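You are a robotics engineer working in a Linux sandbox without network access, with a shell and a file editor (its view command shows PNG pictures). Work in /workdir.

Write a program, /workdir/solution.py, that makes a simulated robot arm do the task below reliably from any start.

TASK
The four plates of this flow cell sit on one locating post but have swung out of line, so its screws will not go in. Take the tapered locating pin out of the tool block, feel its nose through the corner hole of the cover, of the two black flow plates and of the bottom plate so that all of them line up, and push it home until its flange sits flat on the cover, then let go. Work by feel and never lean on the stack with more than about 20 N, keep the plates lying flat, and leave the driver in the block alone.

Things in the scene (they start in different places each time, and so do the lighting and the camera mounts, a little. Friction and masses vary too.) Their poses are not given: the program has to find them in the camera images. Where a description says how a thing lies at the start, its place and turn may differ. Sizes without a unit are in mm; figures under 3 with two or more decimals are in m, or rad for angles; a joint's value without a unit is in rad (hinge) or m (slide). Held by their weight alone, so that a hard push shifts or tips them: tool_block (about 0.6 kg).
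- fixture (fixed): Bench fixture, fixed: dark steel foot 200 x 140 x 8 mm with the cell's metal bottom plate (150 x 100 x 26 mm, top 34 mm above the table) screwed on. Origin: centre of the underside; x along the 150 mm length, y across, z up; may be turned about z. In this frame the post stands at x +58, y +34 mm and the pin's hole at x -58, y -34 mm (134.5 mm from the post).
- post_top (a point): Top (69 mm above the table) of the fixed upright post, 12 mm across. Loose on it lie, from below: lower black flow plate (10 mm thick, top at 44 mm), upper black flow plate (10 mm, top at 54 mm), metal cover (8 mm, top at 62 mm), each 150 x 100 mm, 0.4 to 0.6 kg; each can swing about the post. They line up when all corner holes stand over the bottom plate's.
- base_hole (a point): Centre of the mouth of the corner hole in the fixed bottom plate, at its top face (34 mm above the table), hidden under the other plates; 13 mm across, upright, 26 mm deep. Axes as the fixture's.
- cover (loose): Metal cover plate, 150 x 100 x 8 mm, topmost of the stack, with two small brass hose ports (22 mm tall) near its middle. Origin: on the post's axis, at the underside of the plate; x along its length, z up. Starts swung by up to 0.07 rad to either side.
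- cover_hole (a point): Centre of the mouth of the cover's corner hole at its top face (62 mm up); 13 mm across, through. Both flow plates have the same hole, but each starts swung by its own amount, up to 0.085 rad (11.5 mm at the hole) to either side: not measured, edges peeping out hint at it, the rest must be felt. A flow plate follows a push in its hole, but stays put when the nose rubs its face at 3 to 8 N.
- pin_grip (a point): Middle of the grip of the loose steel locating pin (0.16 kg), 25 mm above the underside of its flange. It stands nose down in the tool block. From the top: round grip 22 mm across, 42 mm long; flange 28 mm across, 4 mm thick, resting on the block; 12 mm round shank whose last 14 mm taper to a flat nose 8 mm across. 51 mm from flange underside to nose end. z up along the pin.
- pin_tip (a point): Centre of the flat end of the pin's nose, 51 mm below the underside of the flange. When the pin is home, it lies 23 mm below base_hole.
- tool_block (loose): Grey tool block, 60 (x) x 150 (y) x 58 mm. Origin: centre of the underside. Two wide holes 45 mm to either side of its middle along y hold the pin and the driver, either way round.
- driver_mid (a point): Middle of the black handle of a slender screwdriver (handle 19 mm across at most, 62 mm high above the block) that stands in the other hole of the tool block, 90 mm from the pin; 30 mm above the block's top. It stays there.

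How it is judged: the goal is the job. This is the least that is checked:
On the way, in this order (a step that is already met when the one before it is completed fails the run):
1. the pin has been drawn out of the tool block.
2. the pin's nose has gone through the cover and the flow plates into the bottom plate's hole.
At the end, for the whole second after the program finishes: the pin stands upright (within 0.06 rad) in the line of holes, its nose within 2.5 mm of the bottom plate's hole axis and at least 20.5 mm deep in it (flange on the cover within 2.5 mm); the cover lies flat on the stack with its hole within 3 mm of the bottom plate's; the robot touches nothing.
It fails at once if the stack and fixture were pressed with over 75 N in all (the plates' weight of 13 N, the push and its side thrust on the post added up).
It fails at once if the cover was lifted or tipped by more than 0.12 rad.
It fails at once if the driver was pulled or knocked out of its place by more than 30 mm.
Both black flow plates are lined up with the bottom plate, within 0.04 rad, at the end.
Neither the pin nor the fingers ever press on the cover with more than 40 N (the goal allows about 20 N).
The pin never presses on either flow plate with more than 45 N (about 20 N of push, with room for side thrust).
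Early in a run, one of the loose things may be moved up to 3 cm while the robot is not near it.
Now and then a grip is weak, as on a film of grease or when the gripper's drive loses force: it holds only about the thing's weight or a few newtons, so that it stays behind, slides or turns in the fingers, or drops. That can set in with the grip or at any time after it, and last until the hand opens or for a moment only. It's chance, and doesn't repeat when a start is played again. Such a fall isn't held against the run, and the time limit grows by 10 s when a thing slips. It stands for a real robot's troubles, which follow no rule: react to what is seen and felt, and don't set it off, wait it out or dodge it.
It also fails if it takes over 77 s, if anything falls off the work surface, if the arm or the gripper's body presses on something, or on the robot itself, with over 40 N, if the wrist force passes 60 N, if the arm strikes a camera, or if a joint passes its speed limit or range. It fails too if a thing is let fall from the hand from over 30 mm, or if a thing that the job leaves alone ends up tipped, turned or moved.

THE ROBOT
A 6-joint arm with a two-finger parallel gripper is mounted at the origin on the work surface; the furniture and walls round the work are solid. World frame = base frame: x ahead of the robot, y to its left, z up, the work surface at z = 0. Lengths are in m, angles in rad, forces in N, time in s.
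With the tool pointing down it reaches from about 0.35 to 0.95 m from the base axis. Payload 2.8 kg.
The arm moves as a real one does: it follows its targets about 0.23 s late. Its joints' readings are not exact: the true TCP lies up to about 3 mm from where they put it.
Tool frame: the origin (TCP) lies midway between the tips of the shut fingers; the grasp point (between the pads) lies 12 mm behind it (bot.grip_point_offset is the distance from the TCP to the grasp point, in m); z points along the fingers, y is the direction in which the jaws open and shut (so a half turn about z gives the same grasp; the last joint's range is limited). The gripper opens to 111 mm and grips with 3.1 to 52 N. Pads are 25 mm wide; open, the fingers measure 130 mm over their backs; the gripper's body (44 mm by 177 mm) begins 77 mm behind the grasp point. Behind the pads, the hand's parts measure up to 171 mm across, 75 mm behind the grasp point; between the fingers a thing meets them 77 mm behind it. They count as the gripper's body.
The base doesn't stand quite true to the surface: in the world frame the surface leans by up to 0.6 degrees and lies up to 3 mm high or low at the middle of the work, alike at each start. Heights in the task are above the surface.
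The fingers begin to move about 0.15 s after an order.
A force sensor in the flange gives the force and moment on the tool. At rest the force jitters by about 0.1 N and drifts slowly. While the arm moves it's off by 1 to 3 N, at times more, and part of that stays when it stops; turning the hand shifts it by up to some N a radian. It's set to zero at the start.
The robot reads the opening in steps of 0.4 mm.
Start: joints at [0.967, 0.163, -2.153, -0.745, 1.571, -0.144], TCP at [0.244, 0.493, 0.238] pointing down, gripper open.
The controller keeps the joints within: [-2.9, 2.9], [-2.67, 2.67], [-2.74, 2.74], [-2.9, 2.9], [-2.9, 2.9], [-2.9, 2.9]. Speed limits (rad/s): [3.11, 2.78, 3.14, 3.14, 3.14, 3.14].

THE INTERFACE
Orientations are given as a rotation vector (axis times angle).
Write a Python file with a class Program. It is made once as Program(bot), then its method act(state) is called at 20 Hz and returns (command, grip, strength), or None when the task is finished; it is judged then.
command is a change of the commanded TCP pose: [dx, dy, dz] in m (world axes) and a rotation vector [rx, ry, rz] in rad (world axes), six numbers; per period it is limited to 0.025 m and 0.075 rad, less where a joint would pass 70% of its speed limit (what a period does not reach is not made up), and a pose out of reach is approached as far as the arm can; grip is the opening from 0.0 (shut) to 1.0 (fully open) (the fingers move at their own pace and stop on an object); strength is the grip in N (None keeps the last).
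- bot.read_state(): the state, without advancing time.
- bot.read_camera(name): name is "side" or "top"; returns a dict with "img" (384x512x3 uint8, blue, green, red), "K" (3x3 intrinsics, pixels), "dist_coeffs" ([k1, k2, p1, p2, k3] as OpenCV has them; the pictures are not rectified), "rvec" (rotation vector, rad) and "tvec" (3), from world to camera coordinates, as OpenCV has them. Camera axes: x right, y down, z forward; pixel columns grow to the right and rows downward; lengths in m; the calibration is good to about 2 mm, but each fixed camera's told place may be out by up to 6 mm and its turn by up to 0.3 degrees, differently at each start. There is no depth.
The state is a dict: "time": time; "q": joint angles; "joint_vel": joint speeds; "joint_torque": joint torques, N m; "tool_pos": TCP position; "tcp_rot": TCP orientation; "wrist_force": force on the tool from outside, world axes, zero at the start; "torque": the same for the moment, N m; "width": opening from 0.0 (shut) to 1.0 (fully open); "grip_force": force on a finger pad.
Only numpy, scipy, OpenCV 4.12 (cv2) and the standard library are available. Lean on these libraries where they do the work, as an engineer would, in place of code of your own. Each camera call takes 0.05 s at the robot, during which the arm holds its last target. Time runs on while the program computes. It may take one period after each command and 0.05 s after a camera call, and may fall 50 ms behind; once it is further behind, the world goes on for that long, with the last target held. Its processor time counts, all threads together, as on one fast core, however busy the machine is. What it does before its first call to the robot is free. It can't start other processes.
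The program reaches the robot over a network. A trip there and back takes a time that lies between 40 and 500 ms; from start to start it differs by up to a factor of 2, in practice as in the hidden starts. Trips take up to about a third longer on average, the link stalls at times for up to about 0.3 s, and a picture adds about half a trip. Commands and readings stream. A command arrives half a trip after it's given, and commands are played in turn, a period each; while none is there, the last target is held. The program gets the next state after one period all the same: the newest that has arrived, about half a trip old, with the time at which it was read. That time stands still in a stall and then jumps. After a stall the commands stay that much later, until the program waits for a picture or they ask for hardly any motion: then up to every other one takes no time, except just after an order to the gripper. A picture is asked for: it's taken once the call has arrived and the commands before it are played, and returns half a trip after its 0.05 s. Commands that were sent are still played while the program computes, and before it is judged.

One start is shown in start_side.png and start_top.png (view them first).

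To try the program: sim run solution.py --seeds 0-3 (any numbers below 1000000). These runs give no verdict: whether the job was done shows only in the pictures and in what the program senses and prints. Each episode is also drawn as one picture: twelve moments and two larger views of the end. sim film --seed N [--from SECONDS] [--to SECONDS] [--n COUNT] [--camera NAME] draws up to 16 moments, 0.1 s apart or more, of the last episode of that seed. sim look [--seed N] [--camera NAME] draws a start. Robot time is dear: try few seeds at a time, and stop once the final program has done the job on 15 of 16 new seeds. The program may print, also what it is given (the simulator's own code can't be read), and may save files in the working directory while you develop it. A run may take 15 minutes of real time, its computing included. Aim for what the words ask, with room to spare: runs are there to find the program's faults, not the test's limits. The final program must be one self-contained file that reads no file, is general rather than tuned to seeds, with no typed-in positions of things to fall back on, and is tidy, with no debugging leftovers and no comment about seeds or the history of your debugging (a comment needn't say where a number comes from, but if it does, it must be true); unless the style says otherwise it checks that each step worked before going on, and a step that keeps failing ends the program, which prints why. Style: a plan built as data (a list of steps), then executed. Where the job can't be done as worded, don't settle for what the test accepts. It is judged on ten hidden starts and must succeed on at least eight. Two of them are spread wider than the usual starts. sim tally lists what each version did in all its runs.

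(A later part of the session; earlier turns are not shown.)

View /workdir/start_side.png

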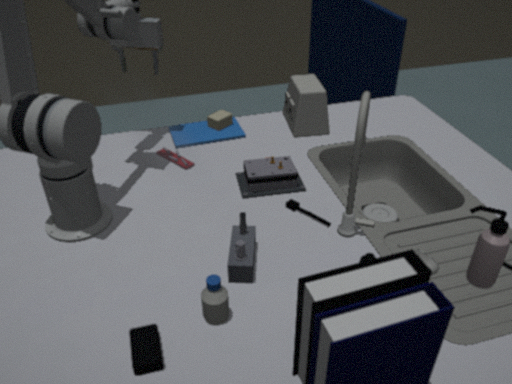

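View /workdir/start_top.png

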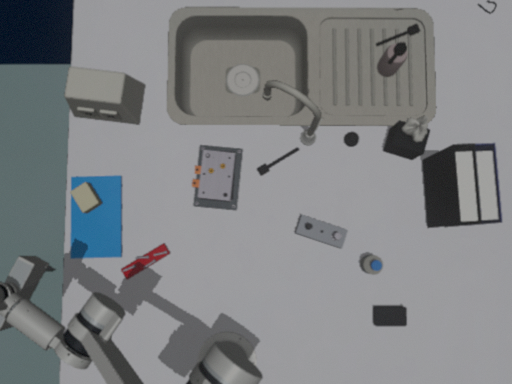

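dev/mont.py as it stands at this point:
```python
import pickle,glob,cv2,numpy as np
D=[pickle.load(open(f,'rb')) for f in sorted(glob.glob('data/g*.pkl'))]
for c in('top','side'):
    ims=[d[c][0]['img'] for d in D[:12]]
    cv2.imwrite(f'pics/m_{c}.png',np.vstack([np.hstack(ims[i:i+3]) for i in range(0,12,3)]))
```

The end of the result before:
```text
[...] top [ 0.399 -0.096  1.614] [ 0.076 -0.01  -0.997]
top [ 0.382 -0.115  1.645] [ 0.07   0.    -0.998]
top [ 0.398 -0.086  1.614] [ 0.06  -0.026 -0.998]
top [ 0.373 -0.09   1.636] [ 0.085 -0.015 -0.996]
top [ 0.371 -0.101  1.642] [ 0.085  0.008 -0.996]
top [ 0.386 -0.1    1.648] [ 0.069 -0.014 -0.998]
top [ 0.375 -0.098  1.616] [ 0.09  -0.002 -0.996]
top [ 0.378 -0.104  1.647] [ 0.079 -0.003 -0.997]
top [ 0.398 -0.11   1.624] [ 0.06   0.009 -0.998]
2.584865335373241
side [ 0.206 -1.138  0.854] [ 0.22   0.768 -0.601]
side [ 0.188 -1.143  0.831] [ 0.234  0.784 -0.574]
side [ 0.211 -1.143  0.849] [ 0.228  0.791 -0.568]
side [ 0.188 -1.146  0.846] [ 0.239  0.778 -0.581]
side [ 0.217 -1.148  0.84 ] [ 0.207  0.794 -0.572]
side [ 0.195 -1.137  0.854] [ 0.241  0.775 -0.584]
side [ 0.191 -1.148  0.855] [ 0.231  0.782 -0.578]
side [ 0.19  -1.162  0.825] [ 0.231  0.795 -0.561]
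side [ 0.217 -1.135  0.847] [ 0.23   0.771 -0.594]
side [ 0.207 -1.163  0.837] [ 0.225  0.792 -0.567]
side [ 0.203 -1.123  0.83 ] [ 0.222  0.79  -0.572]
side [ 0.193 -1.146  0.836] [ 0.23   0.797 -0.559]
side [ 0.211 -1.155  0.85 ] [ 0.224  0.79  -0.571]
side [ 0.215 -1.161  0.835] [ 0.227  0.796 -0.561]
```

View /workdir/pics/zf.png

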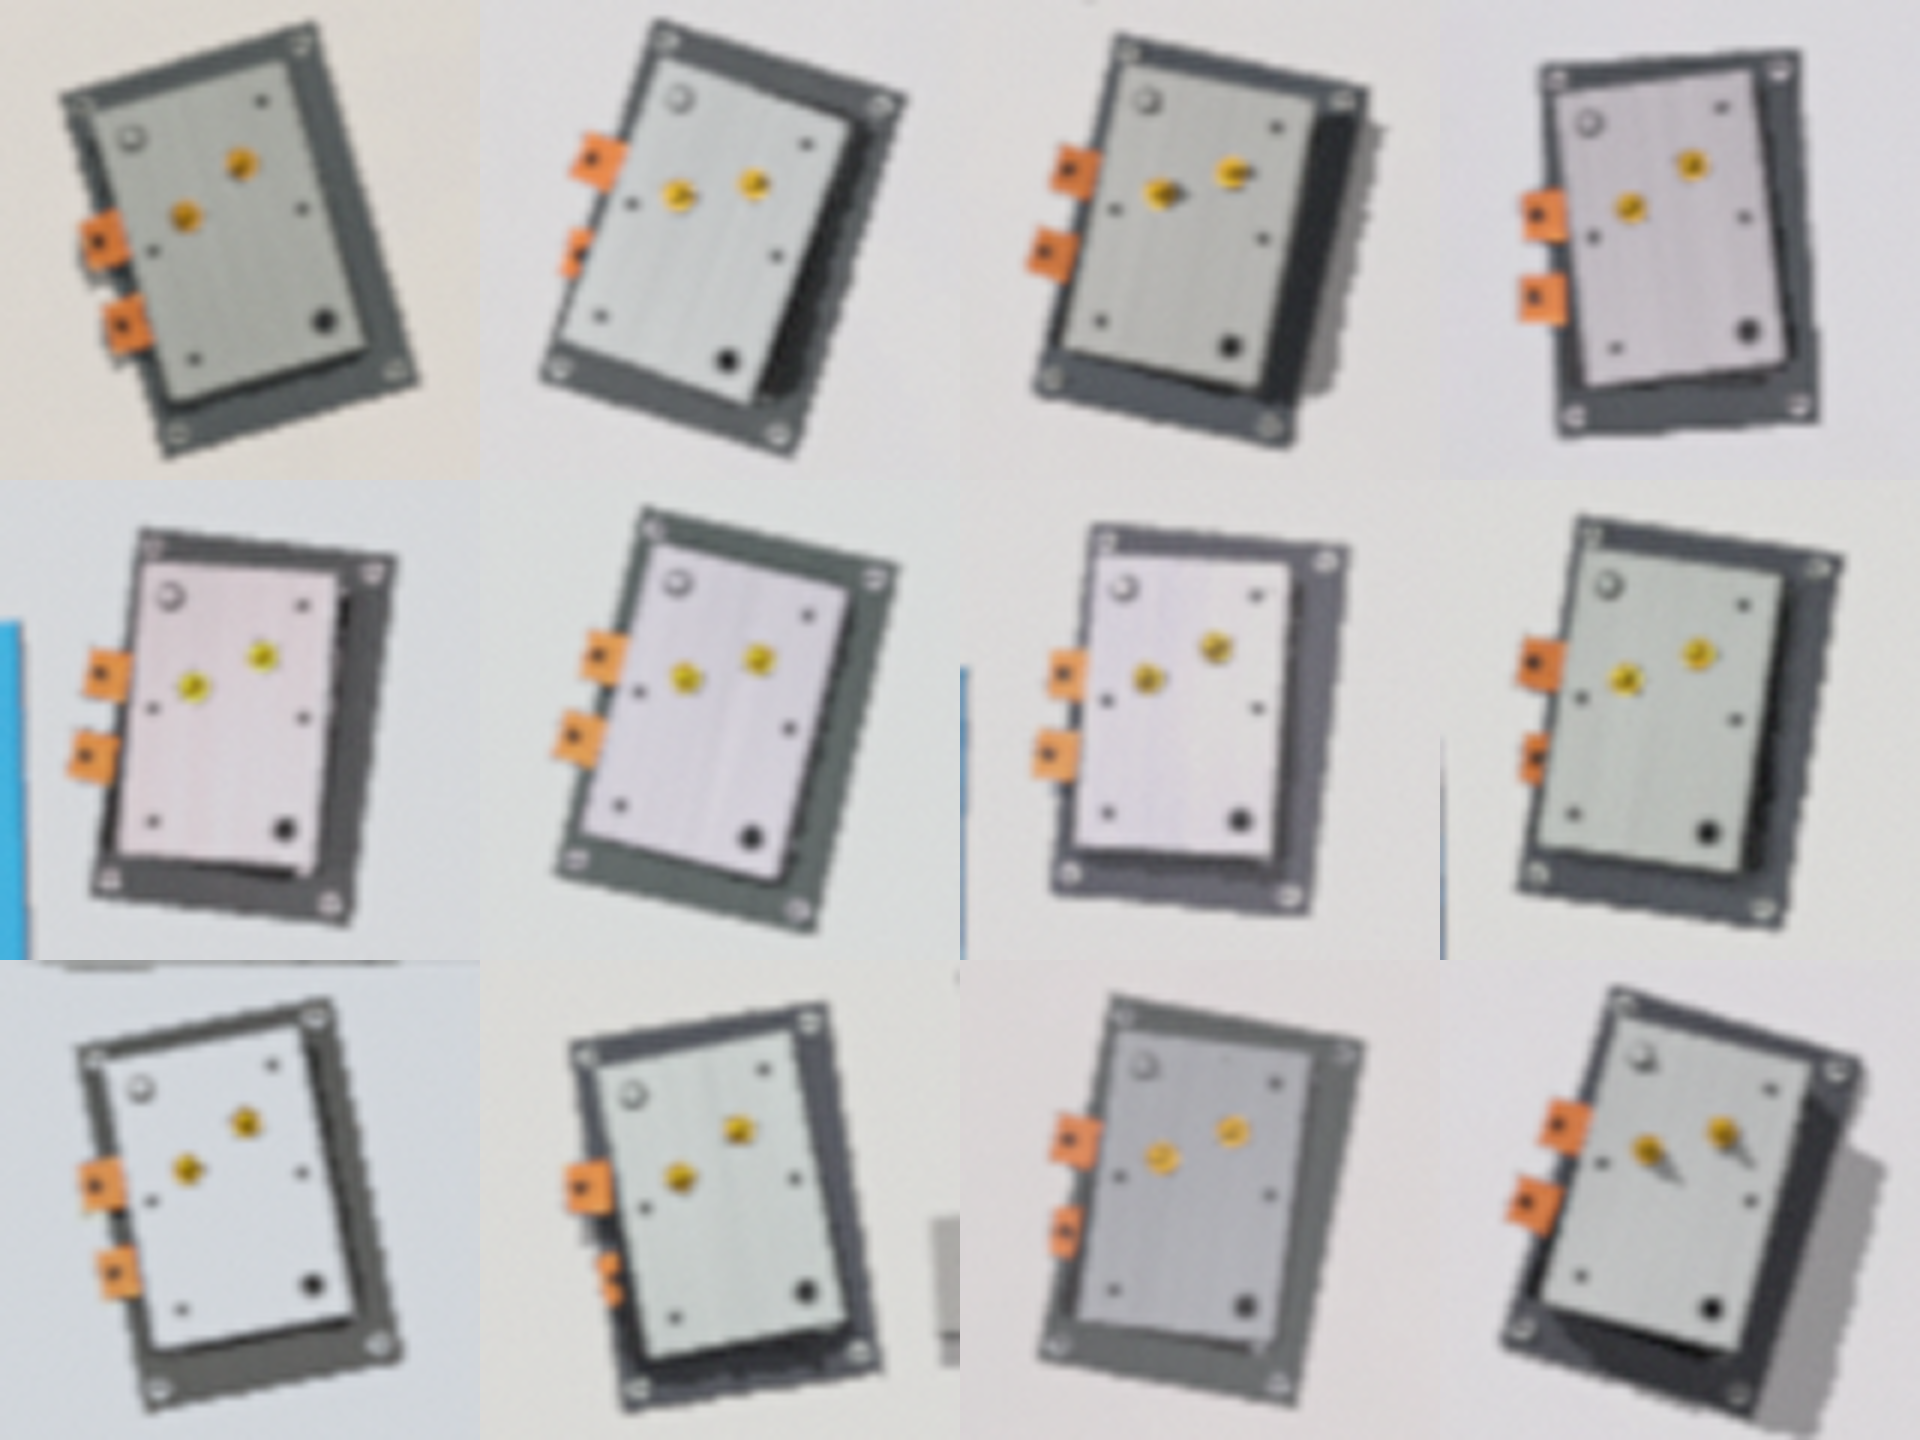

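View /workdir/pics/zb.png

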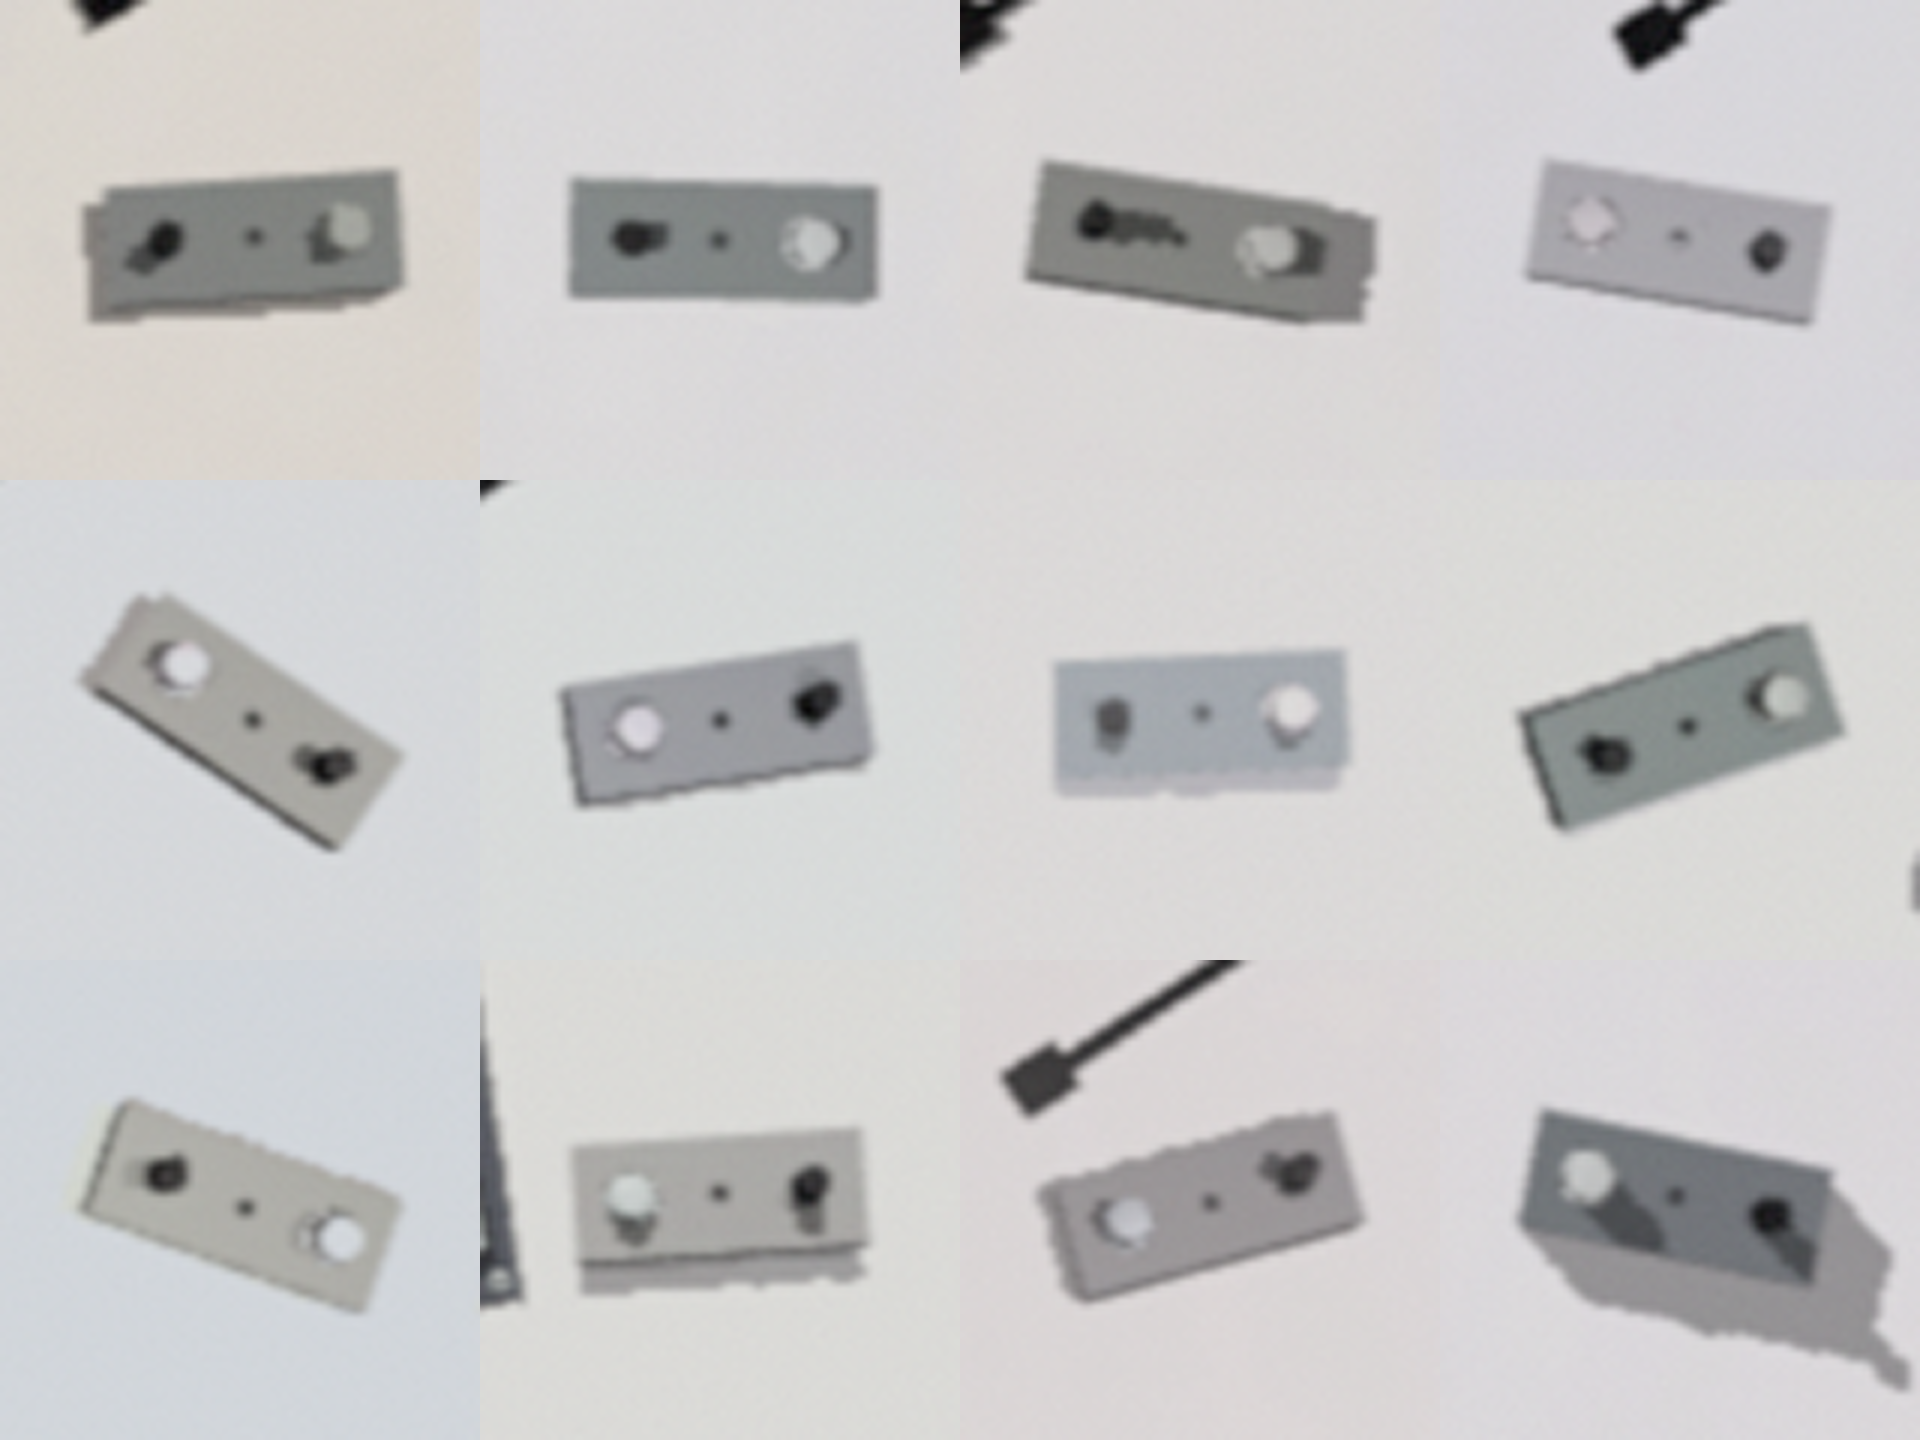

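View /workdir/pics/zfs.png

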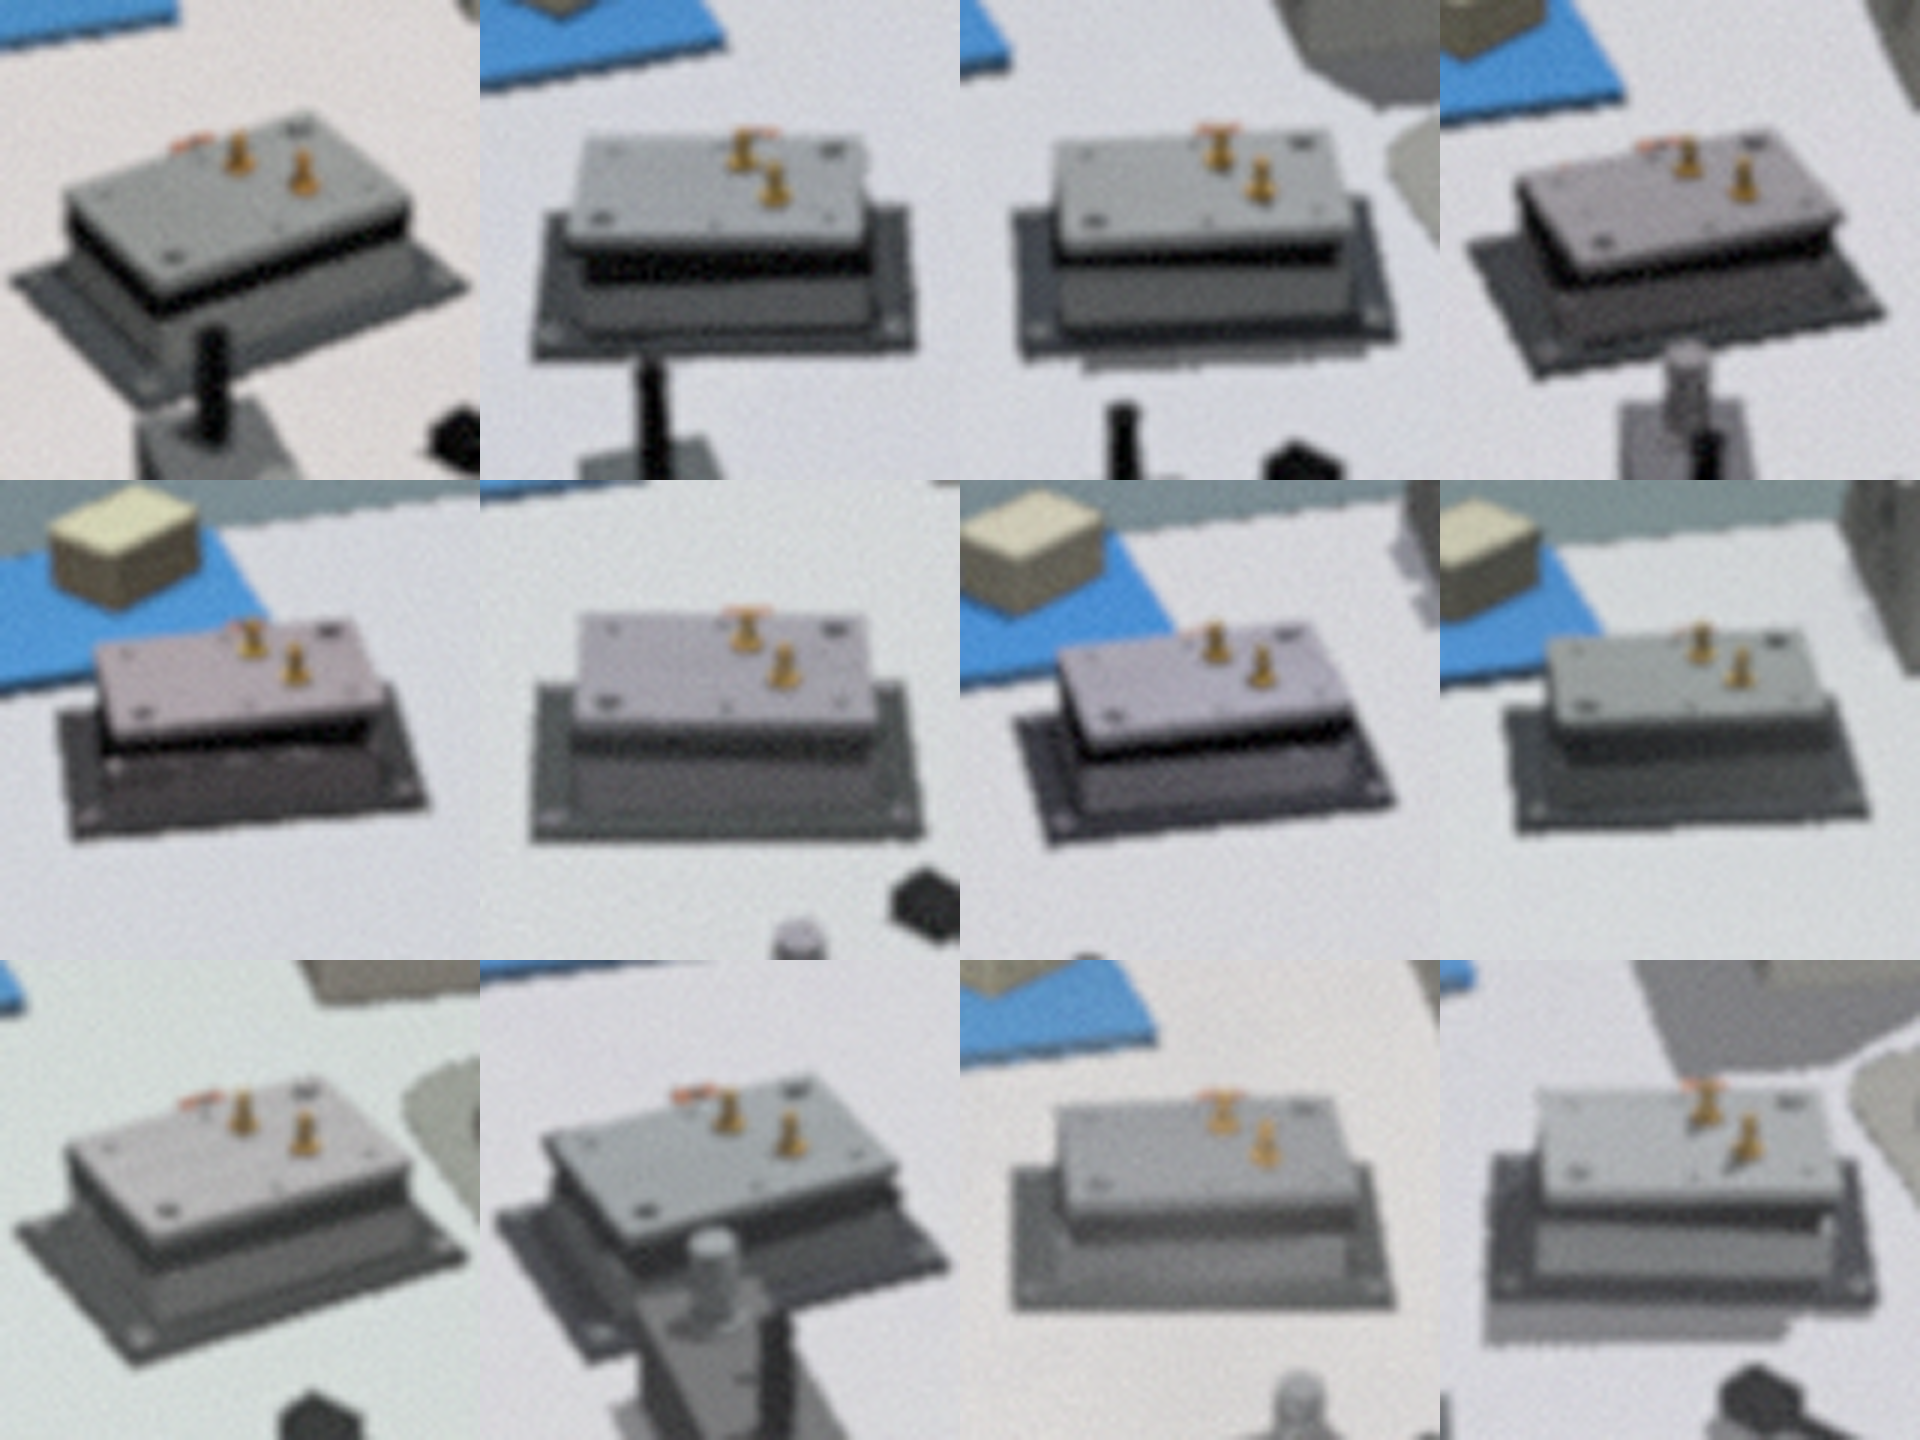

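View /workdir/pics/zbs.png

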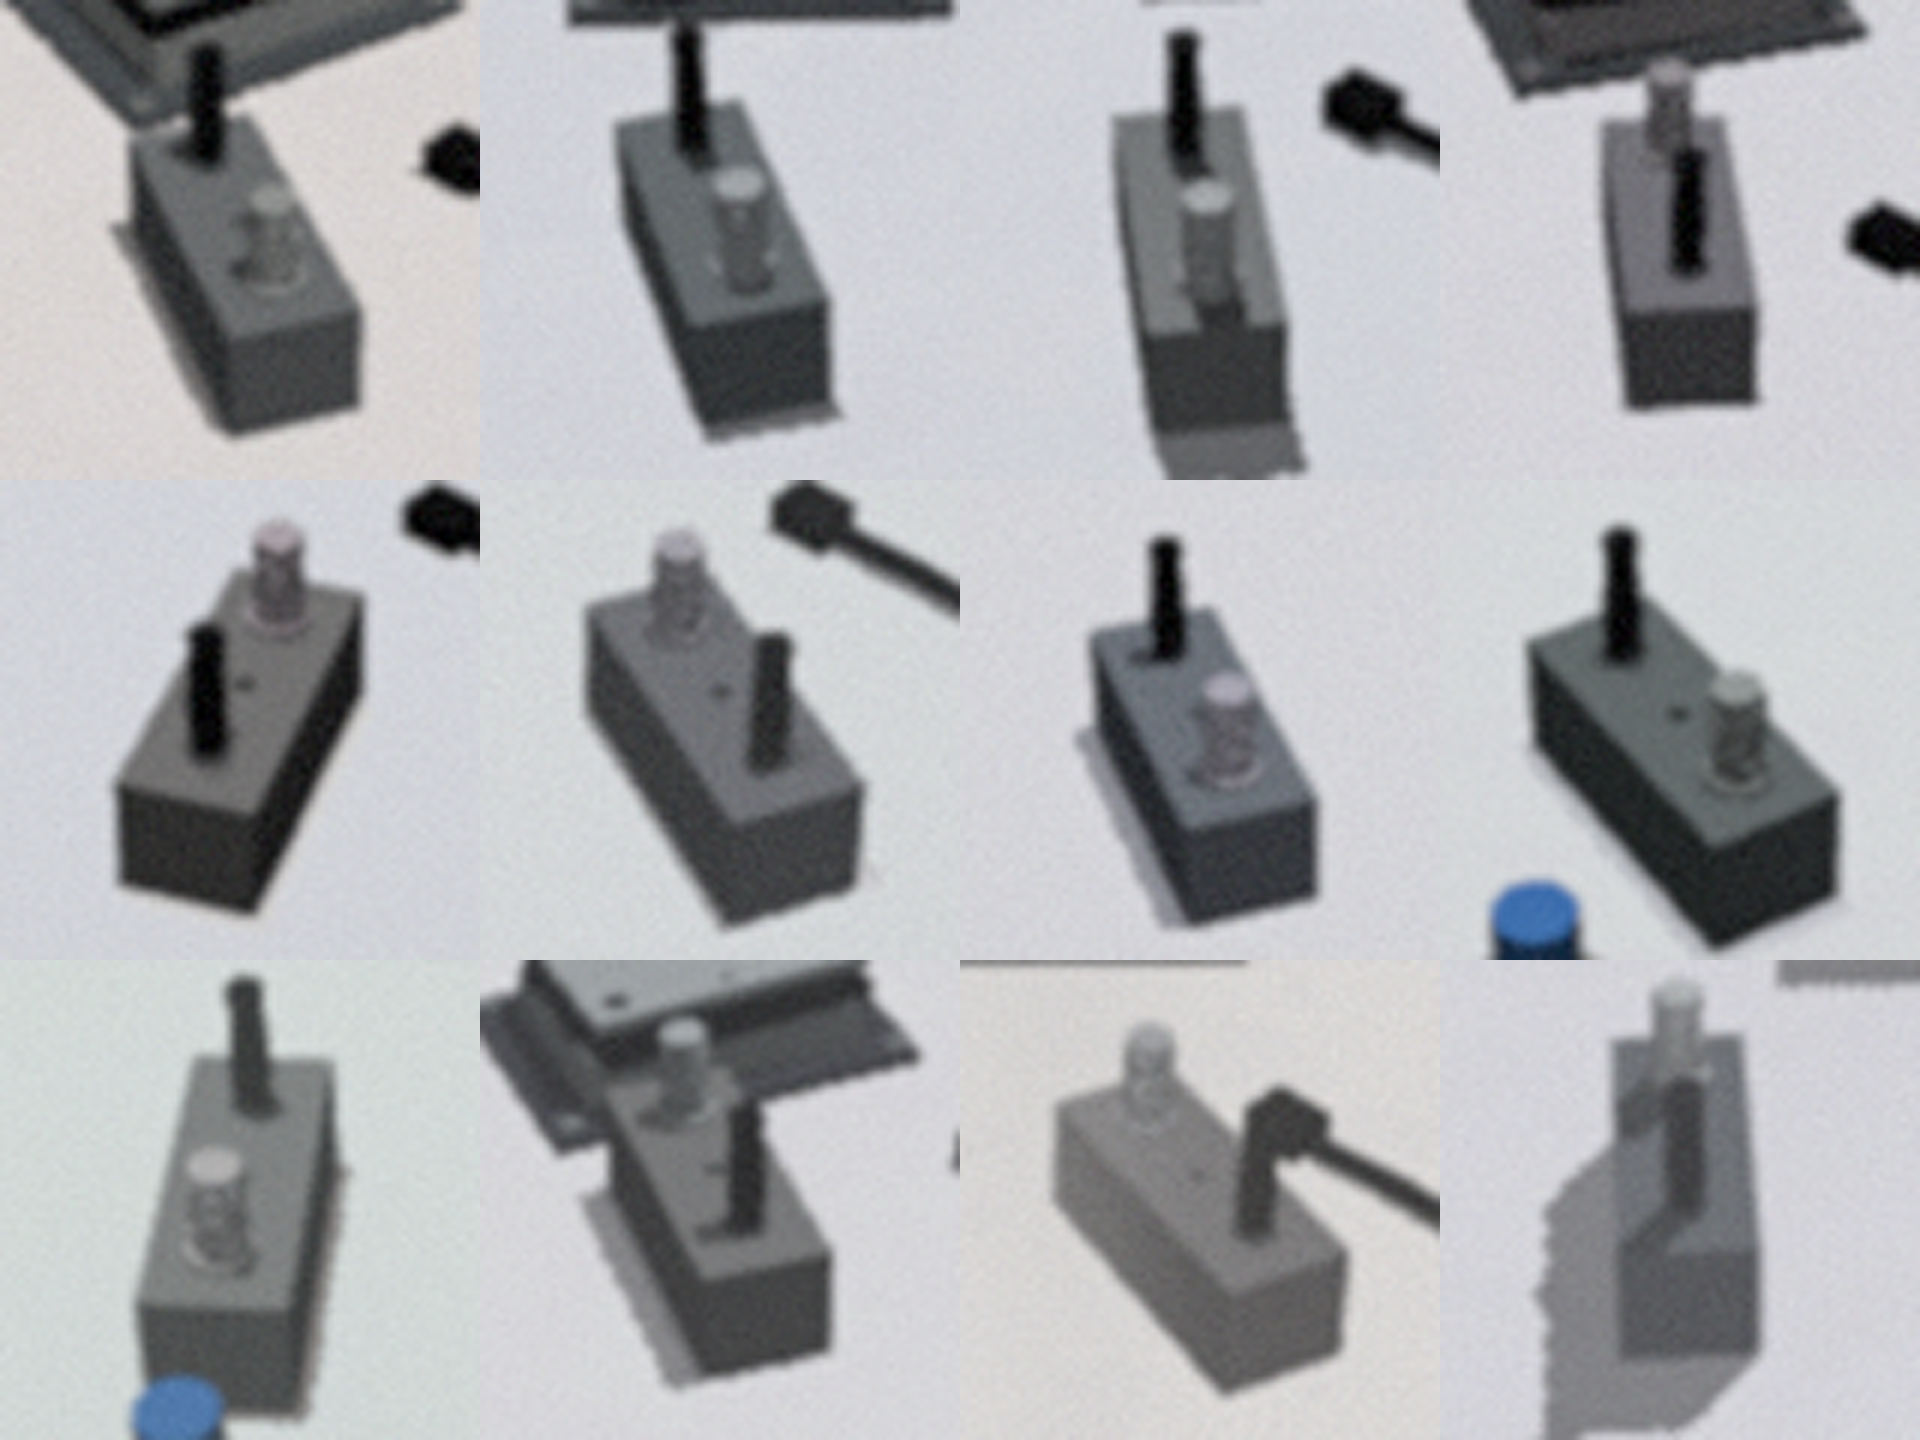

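```bash
cd /workdir; cat > dev/vis.py <<'E'
import cv2, numpy as np
from scipy.optimize import least_squares
from scipy.special import expit
cv2.setNumThreads(1)
MM=1e-3
POST=np.array([58,34])*MM; HOLE=-POST
G=dict(p1x=12,p1y=17,p2x=30,p2y=-17,pr=7,ux=15,lx=-27,tw=24,ty=72,thy=64,tz=2,sx=90,sy=60,sr=5,tr=3)
def rot2(a): return np.array([[np.cos(a),-np.sin(a)],[np.sin(a),np.cos(a)]])
def rect(l,w,c=(0,0)): return (np.array([[1,1],[-1,1],[-1,-1],[1,-1]])*(l/2,w/2)+c)*MM
RING=np.column_stack([np.cos(np.arange(12)*np.pi/6),np.sin(np.arange(12)*np.pi/6)])*1.023
def disc(d,c=(0,0)): return (RING*d/2+c)*MM
def prism(o,*h): return np.vstack([np.column_stack([o,np.full(len(o),z*MM)]) for z in h])
class View:
    def __init__(s,shots):
        s.img=np.mean([x['img'] for x in shots],0).astype(np.float32); x=shots[0]
        s.K,s.dist,s.rvec,s.tvec=[np.array(x[k],float) for k in('K','dist_coeffs','rvec','tvec')]
        s.R=cv2.Rodrigues(s.rvec)[0]; s.eye=-s.R.T@s.tvec.ravel()
    def project(s,p): return cv2.projectPoints(np.asarray(p,float).reshape(-1,3),s.rvec,s.tvec,s.K,s.dist)[0][:,0]
    def on_plane(s,uv,z):
        n=cv2.undistortPoints(np.asarray(uv,float).reshape(-1,1,2),s.K,s.dist)[:,0]
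        r=np.column_stack([n,np.ones(len(n))])@s.R
        return s.eye+r*((z-s.eye[2])/r[:,2:])
def box(name,o,z0,z1,eye):
    L=[(name+' side',prism(o,z0,z1))]
    return L+[(name,prism(o,z1))]
def stack_model(p,eye=None,g=G):
    x,y,yaw,ac,au,al=p
    def put(o,a=0): return ((o-POST)@rot2(a).T+POST)@rot2(yaw).T+(x,y)
    L=box('foot',put(rect(200,140)),0,8,eye)
    L+=[('screw',prism(put(disc(2*g['sr'],(i*g['sx'],j*g['sy']))),10)) for i in(-1,1) for j in(-1,1)]
    L+=box('base',put(rect(150,100)),8,34,eye)
    for a,z,tx in((al,34,g['lx']),(au,44,g['ux'])):
        L+=[('tab',prism(put(rect(g['tw'],g['ty']-48,(tx,(g['ty']+48)/2)),a),z+5)),
            ('tab hole',prism(put(disc(2*g['tr'],(tx,g['thy'])),a),z+5)),
            ('flow',prism(put(rect(150,100),a),z,z+10))]
    L+=box('cover',put(rect(150,100),ac),54,62,eye)
    L+=[('hole',prism(put(disc(13,(-58,-34)),ac),62)),('post side',prism(put(disc(14,(58,34))),62,68)),('post',prism(put(disc(11,(58,34))),69))]
    L+=[('bore',prism(put(disc(6,c),ac),62)) for c in((58,-34),(-58,34),(0,38),(0,-38))]
    for c in((g['p1x'],g['p1y']),(g['p2x'],g['p2y'])):
        L+=[('port',prism(put(disc(2*g['pr'],c),ac),62,67)),('port side',prism(put(disc(7,c),ac),67,84))]
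    return L
def block_model(p,eye=None):
    x,y,yaw=p[:3]
    put=lambda o:o@rot2(yaw).T+(x,y)
    o=put(rect(60,150))
    L=[]
    for i in range(4):
        e=o[[i,(i+1)%4]]; m=e.mean(0)
        if (m-(x,y))@(eye[:2]-m)>0: L.append((f'side {i%2}',prism(e,0,58)))
    L=[('side 0',prism(o,0,58))]+[l for l in L if l[0]!='side 0']
    L+=[('top',prism(o,58)),('bore',prism(put(disc(7)),58))]
    c=np.array([0,45.])+(p[3:5]/MM if len(p)>3 else 0)
    pin=[('flange',prism(put(disc(28,c)),58,62)),('grip',prism(put(disc(22,c)),62,104)),('pin top',prism(put(disc(22,c)),104))]
    drv=[('driver',prism(put(disc(17,(0,-45))),58,120))]
    return L+(drv+pin if (rot2(yaw)[:,1])@(eye[:2]-(x,y))>0 else pin+drv)
class Fit:
    def __init__(s,view,layers,margin=5,blur=0.42,hp=2.5):
        uv=view.project(np.vstack([l[1] for l in layers]))
        s.lo=np.maximum(np.floor(uv.min(0)-margin),0).astype(int); s.hi=np.minimum(np.ceil(uv.max(0)+margin),view.img.shape[1::-1]).astype(int)
        s.view=view; s.blur=blur; s.hp=hp
        s.raw=view.img[s.lo[1]:s.hi[1],s.lo[0]:s.hi[0]]
        s.raw=s.raw/np.percentile(s.raw,90)
        s.target=s.high(s.raw).reshape(-1,3)
        s.grid=np.stack(np.meshgrid(np.arange(s.raw.shape[1]),np.arange(s.raw.shape[0])),-1).astype(np.float32)
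        s.w=np.ones((len(s.target),1),np.float32)
    def high(s,a): return a-0.85*cv2.GaussianBlur(a,(0,0),s.hp)
    def shares(s,layers,shift=0):
        uv=(s.view.project(np.vstack([l[1] for l in layers]))+shift-s.lo).astype(np.float32)
        names=list(dict.fromkeys(l[0] for l in layers))
        free=np.ones(s.raw.shape[:2],np.float32); A=np.zeros((len(names)+1,)+free.shape,np.float32)
        k=len(uv)
        for n,pts in layers[::-1]:
            h=cv2.convexHull(uv[k-len(pts):k])[:,0]; k-=len(pts)
            a=np.maximum(h.min(0).astype(int)-2,0); b=np.maximum(h.max(0).astype(int)+4,0)
            w=np.s_[a[1]:b[1],a[0]:b[0]]
            e=np.concatenate([h[1:],h[:1]])-h; nrm=e[:,::-1]*np.float32([1,-1])/(np.hypot(*e.T)[:,None]+1e-9)
            g=s.grid[w]
            if g.size==0: continue
            d=(nrm@g.reshape(-1,2).T-(h*nrm).sum(1)[:,None]).max(0).reshape(g.shape[:2])
            c=expit(-d/s.blur)*free[w]
            A[names.index(n)][w]+=c; free[w]-=c
        A[-1]=free
        s.names=names+['ground']
        return A
    def residual(s,layers,shift=0):
        A=s.shares(layers,shift); s.A=A
        H=np.array([s.high(a).ravel() for a in A]).T
        Hw=H*s.w
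        s.col=np.linalg.solve((Hw.T@Hw).astype(float)+1e-3*np.eye(len(A)),Hw.T@(s.target*s.w)+1e-3*0.5).astype(np.float32)
        s.err=s.target-H@s.col
        return (s.err*s.w).ravel().astype(float)
    def reweigh(s,c): s.w=(1/np.sqrt(1+(s.err**2).mean(1,keepdims=True)/c**2)).astype(np.float32)
    def picture(s):
        r=np.einsum('khw,kc->hwc',s.A,s.col)
        o=np.hstack([s.raw,r,0.5+2*s.err.reshape(s.raw.shape)])
        return np.clip(o*220,0,255).astype(np.uint8)
def solve(fit,draw,p0,scale,rounds=(0.1,0.04,0.025),nfev=4):
    scale=np.array(scale,float); p0=np.array(p0,float); u=np.zeros(len(p0))
    f=lambda u: fit.residual(*draw(p0+u*scale))
    def jac(u):
        r=f(u); return np.column_stack([(f(u+0.05*e)-r)/0.05 for e in np.eye(len(u))])
    for c in rounds:
        f(u); fit.reweigh(c)
        u=least_squares(f,u,jac,method='lm',max_nfev=nfev,xtol=1e-2,ftol=1e-3).x
    f(u)
    return p0+u*scale
CELL=4*MM; AREA=np.array([[0.2,-0.55],[0.85,0.55]])
def overhead(view,z):
    gx,gy=np.meshgrid(*[np.arange(a,b,CELL) for a,b in AREA.T])
    uv=view.project(np.column_stack([gx.ravel(),gy.ravel(),np.full(gx.size,z)])).astype(np.float32).reshape(gx.shape+(2,))
    return cv2.remap(view.img,uv,None,cv2.INTER_LINEAR,borderMode=cv2.BORDER_REPLICATE)
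def search(img,paint,half,steps=48):
    n=int(half/CELL); best=[]
    for yaw in np.arange(steps)*2*np.pi/steps:
        t=np.zeros((2*n+1,2*n+1),np.float32)
        for o,v in paint: cv2.fillConvexPoly(t,np.round((o@rot2(yaw).T/CELL+n)*16).astype(np.int32),v,shift=4)
        t=cv2.GaussianBlur(t,(0,0),0.8); t-=cv2.GaussianBlur(t,(0,0),3)
        yield yaw,t,n
E
cat > dev/t1.py <<'E'
import sys;sys.path.insert(0,'dev')
from vis import *
import pickle,glob,time
D=[pickle.load(open(f,'rb')) for f in sorted(glob.glob('data/g*.pkl'))]
def band(a): return cv2.GaussianBlur(a,(0,0),0.7)-cv2.GaussianBlur(a,(0,0),3)
def find(img,paint,half,steps=48):
    n=int(half/CELL); img=band(img); out=[]
    for yaw in np.arange(steps)*2*np.pi/steps:
        t=np.zeros((2*n+1,2*n+1),np.float32)
        for o,v in paint: cv2.fillConvexPoly(t,np.round((o@rot2(yaw).T/CELL+n)*16).astype(np.int32),v,shift=4)
        sc=cv2.matchTemplate(img,band(t),cv2.TM_CCOEFF_NORMED)
        _,m,_,l=cv2.minMaxLoc(sc); out.append((m,*(AREA[0]+(np.array(l)+n)*CELL),yaw))
    return np.array(sorted(out,reverse=True))
res=[];pics=[];pb=[]
for d in D:
    v=View(d['top']); t0=time.process_time()
    ov=overhead(v,0.058); g=ov.mean(2); 
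    warm=np.clip(ov[...,2]-ov[...,0],0,None)
    S=find(g,[(rect(195,135),-1),(rect(150,100),-.1),(disc(13,(-58,-34)),-1),(rect(24,22,(15,61)),-.4),(rect(24,22,(-27,61)),-.4),(disc(14,(12,17)),-.5),(disc(14,(30,-17)),-.5)],0.125)
    B=find(g,[(rect(60,150),-.35),(disc(22,(0,45)),0.),(disc(18,(0,-45)),-.9),(disc(7),-.7)],0.09)
    t1=time.process_time()
    far=lambda S:next((s[0] for s in S if np.hypot(*(s[1:3]-S[0,1:3]))>.03 or np.cos(s[3]-S[0,3])<.5),0)
    p0=[*S[0,1:],0,0,0]; f=Fit(v,stack_model(p0))
    p=solve(f,lambda p:(stack_model(p),),p0,[.003,.003,.03,.03,.03,.03]); t2=time.process_time()
    fb=Fit(v,block_model(B[0,1:],v.eye))
    b=solve(fb,lambda p:(block_model(p,v.eye),),B[0,1:],[.003,.003,.03]); t3=time.process_time()
    print(S[0].round(2),round(far(S),2),B[0].round(2),round(far(B),2),p.round(3),b.round(3),np.round([t1-t0,t2-t1,t3-t2],2))
    res.append((p,b));pics.append(cv2.resize(f.picture(),(640,240),interpolation=cv2.INTER_CUBIC));pb.append(cv2.resize(fb.picture(),(640,160),interpolation=cv2.INTER_CUBIC))
pickle.dump(res,open('data/res.pkl','wb'))
cv2.imwrite('pics/fit.png',np.vstack([np.hstack(pics[i:i+3]) for i in range(0,12,3)]+[np.hstack(pb[i:i+3]) for i in range(0,12,3)]))
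E
export OMP_NUM_THREADS=1; python3 dev/t1.py
```

View /workdir/pics/fit.png

```text
[0.75 0.53 0.07 0.26] 0.72 [ 0.7   0.46 -0.17  3.14] 0.55 [ 0.531  0.068  0.268 -0.003  0.005 -0.014] [ 0.463 -0.169  3.178] [0.24 1.   0.21]
[0.67 0.51 0.09 5.89] 0.64 [ 0.84  0.41 -0.19  3.14] 0.48 [ 0.513  0.094  5.985 -0.046 -0.06   0.028] [ 0.415 -0.184  3.124] [0.29 0.7  0.09]
[0.65 0.62 0.08 6.02] 0.64 [ 0.65  0.49 -0.22  3.01] 0.57 [ 6.200e-01  8.500e-02  6.037e+00  6.000e-03 -3.600e-02 -3.000e-03] [ 0.49  -0.219  2.958] [0.14 0.58 0.12]
[0.66 0.55 0.13 0.13] 0.62 [ 0.78  0.49 -0.13  6.15] 0.45 [0.553 0.131 0.058 0.055 0.007 0.066] [ 0.491 -0.13   6.102] [0.13 0.54 0.13]
[0.65 0.52 0.22 6.15] 0.62 [ 0.64  0.46 -0.25  5.76] 0.44 [ 0.524  0.222  6.152  0.044 -0.035 -0.011] [ 0.461 -0.252  5.673] [0.17 0.58 0.14]
[0.75 0.54 0.04 6.02] 0.71 [ 0.8   0.49 -0.27  0.13] 0.45 [ 0.537  0.043  6.028 -0.019  0.013 -0.015] [ 0.494 -0.27   0.123] [0.14 0.55 0.14]
[0.64 0.56 0.21 0.  ] 0.61 [ 0.82  0.41 -0.17  3.27] 0.46 [ 0.557  0.214 -0.064  0.032  0.055 -0.002] [ 0.414 -0.173  3.234] [0.29 0.54 0.12]
[0.6  0.59 0.21 3.01] 0.59 [ 0.72  0.4  -0.29  3.4 ] 0.54 [ 0.589  0.217  2.984  0.005 -0.003 -0.003] [ 0.397 -0.288  3.448] [0.13 0.48 0.11]
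[0.71 0.62 0.06 0.13] 0.67 [ 0.77  0.36 -0.27  2.75] 0.46 [ 0.62   0.059  0.17  -0.008 -0.023 -0.023] [ 0.362 -0.275  2.766] [0.21 0.66 0.12]
[0.71 0.49 0.03 0.13] 0.67 [ 0.54  0.45 -0.15  0.13] 0.47 [ 0.49   0.035  0.164  0.039 -0.065  0.067] [ 0.453 -0.15   0.121] [0.14 0.58 0.11]
[0.67 0.55 0.13 6.15] 0.65 [ 0.56  0.53 -0.19  0.26] 0.43 [ 0.549  0.13   6.074  0.06  -0.028  0.05 ] [ 0.53 -0.19  0.24] [0.14 0.59 0.14]
[0.68 0.6  0.05 6.02] 0.66 [ 0.64  0.39 -0.2   6.02] 0.44 [ 0.605  0.05   6.001  0.035 -0.009 -0.036] [ 0.391 -0.198  6.082] [0.14 0.63 0.13]
[0.66 0.59 0.05 6.02] 0.64 [ 0.63  0.53 -0.27  5.63] 0.46 [ 5.920e-01  5.400e-02  6.084e+00 -3.000e-03  1.900e-02 -1.900e-02] [ 0.535 -0.271  5.668] [0.15 0.55 0.13]
[0.59 0.56 0.21 3.01] 0.59 [ 0.74  0.53 -0.25  3.27] 0.49 [ 5.650e-01  2.130e-01  2.992e+00  8.000e-03 -1.000e-03  2.100e-02] [ 0.529 -0.254  3.246] [0.13 0.56 0.12]
```

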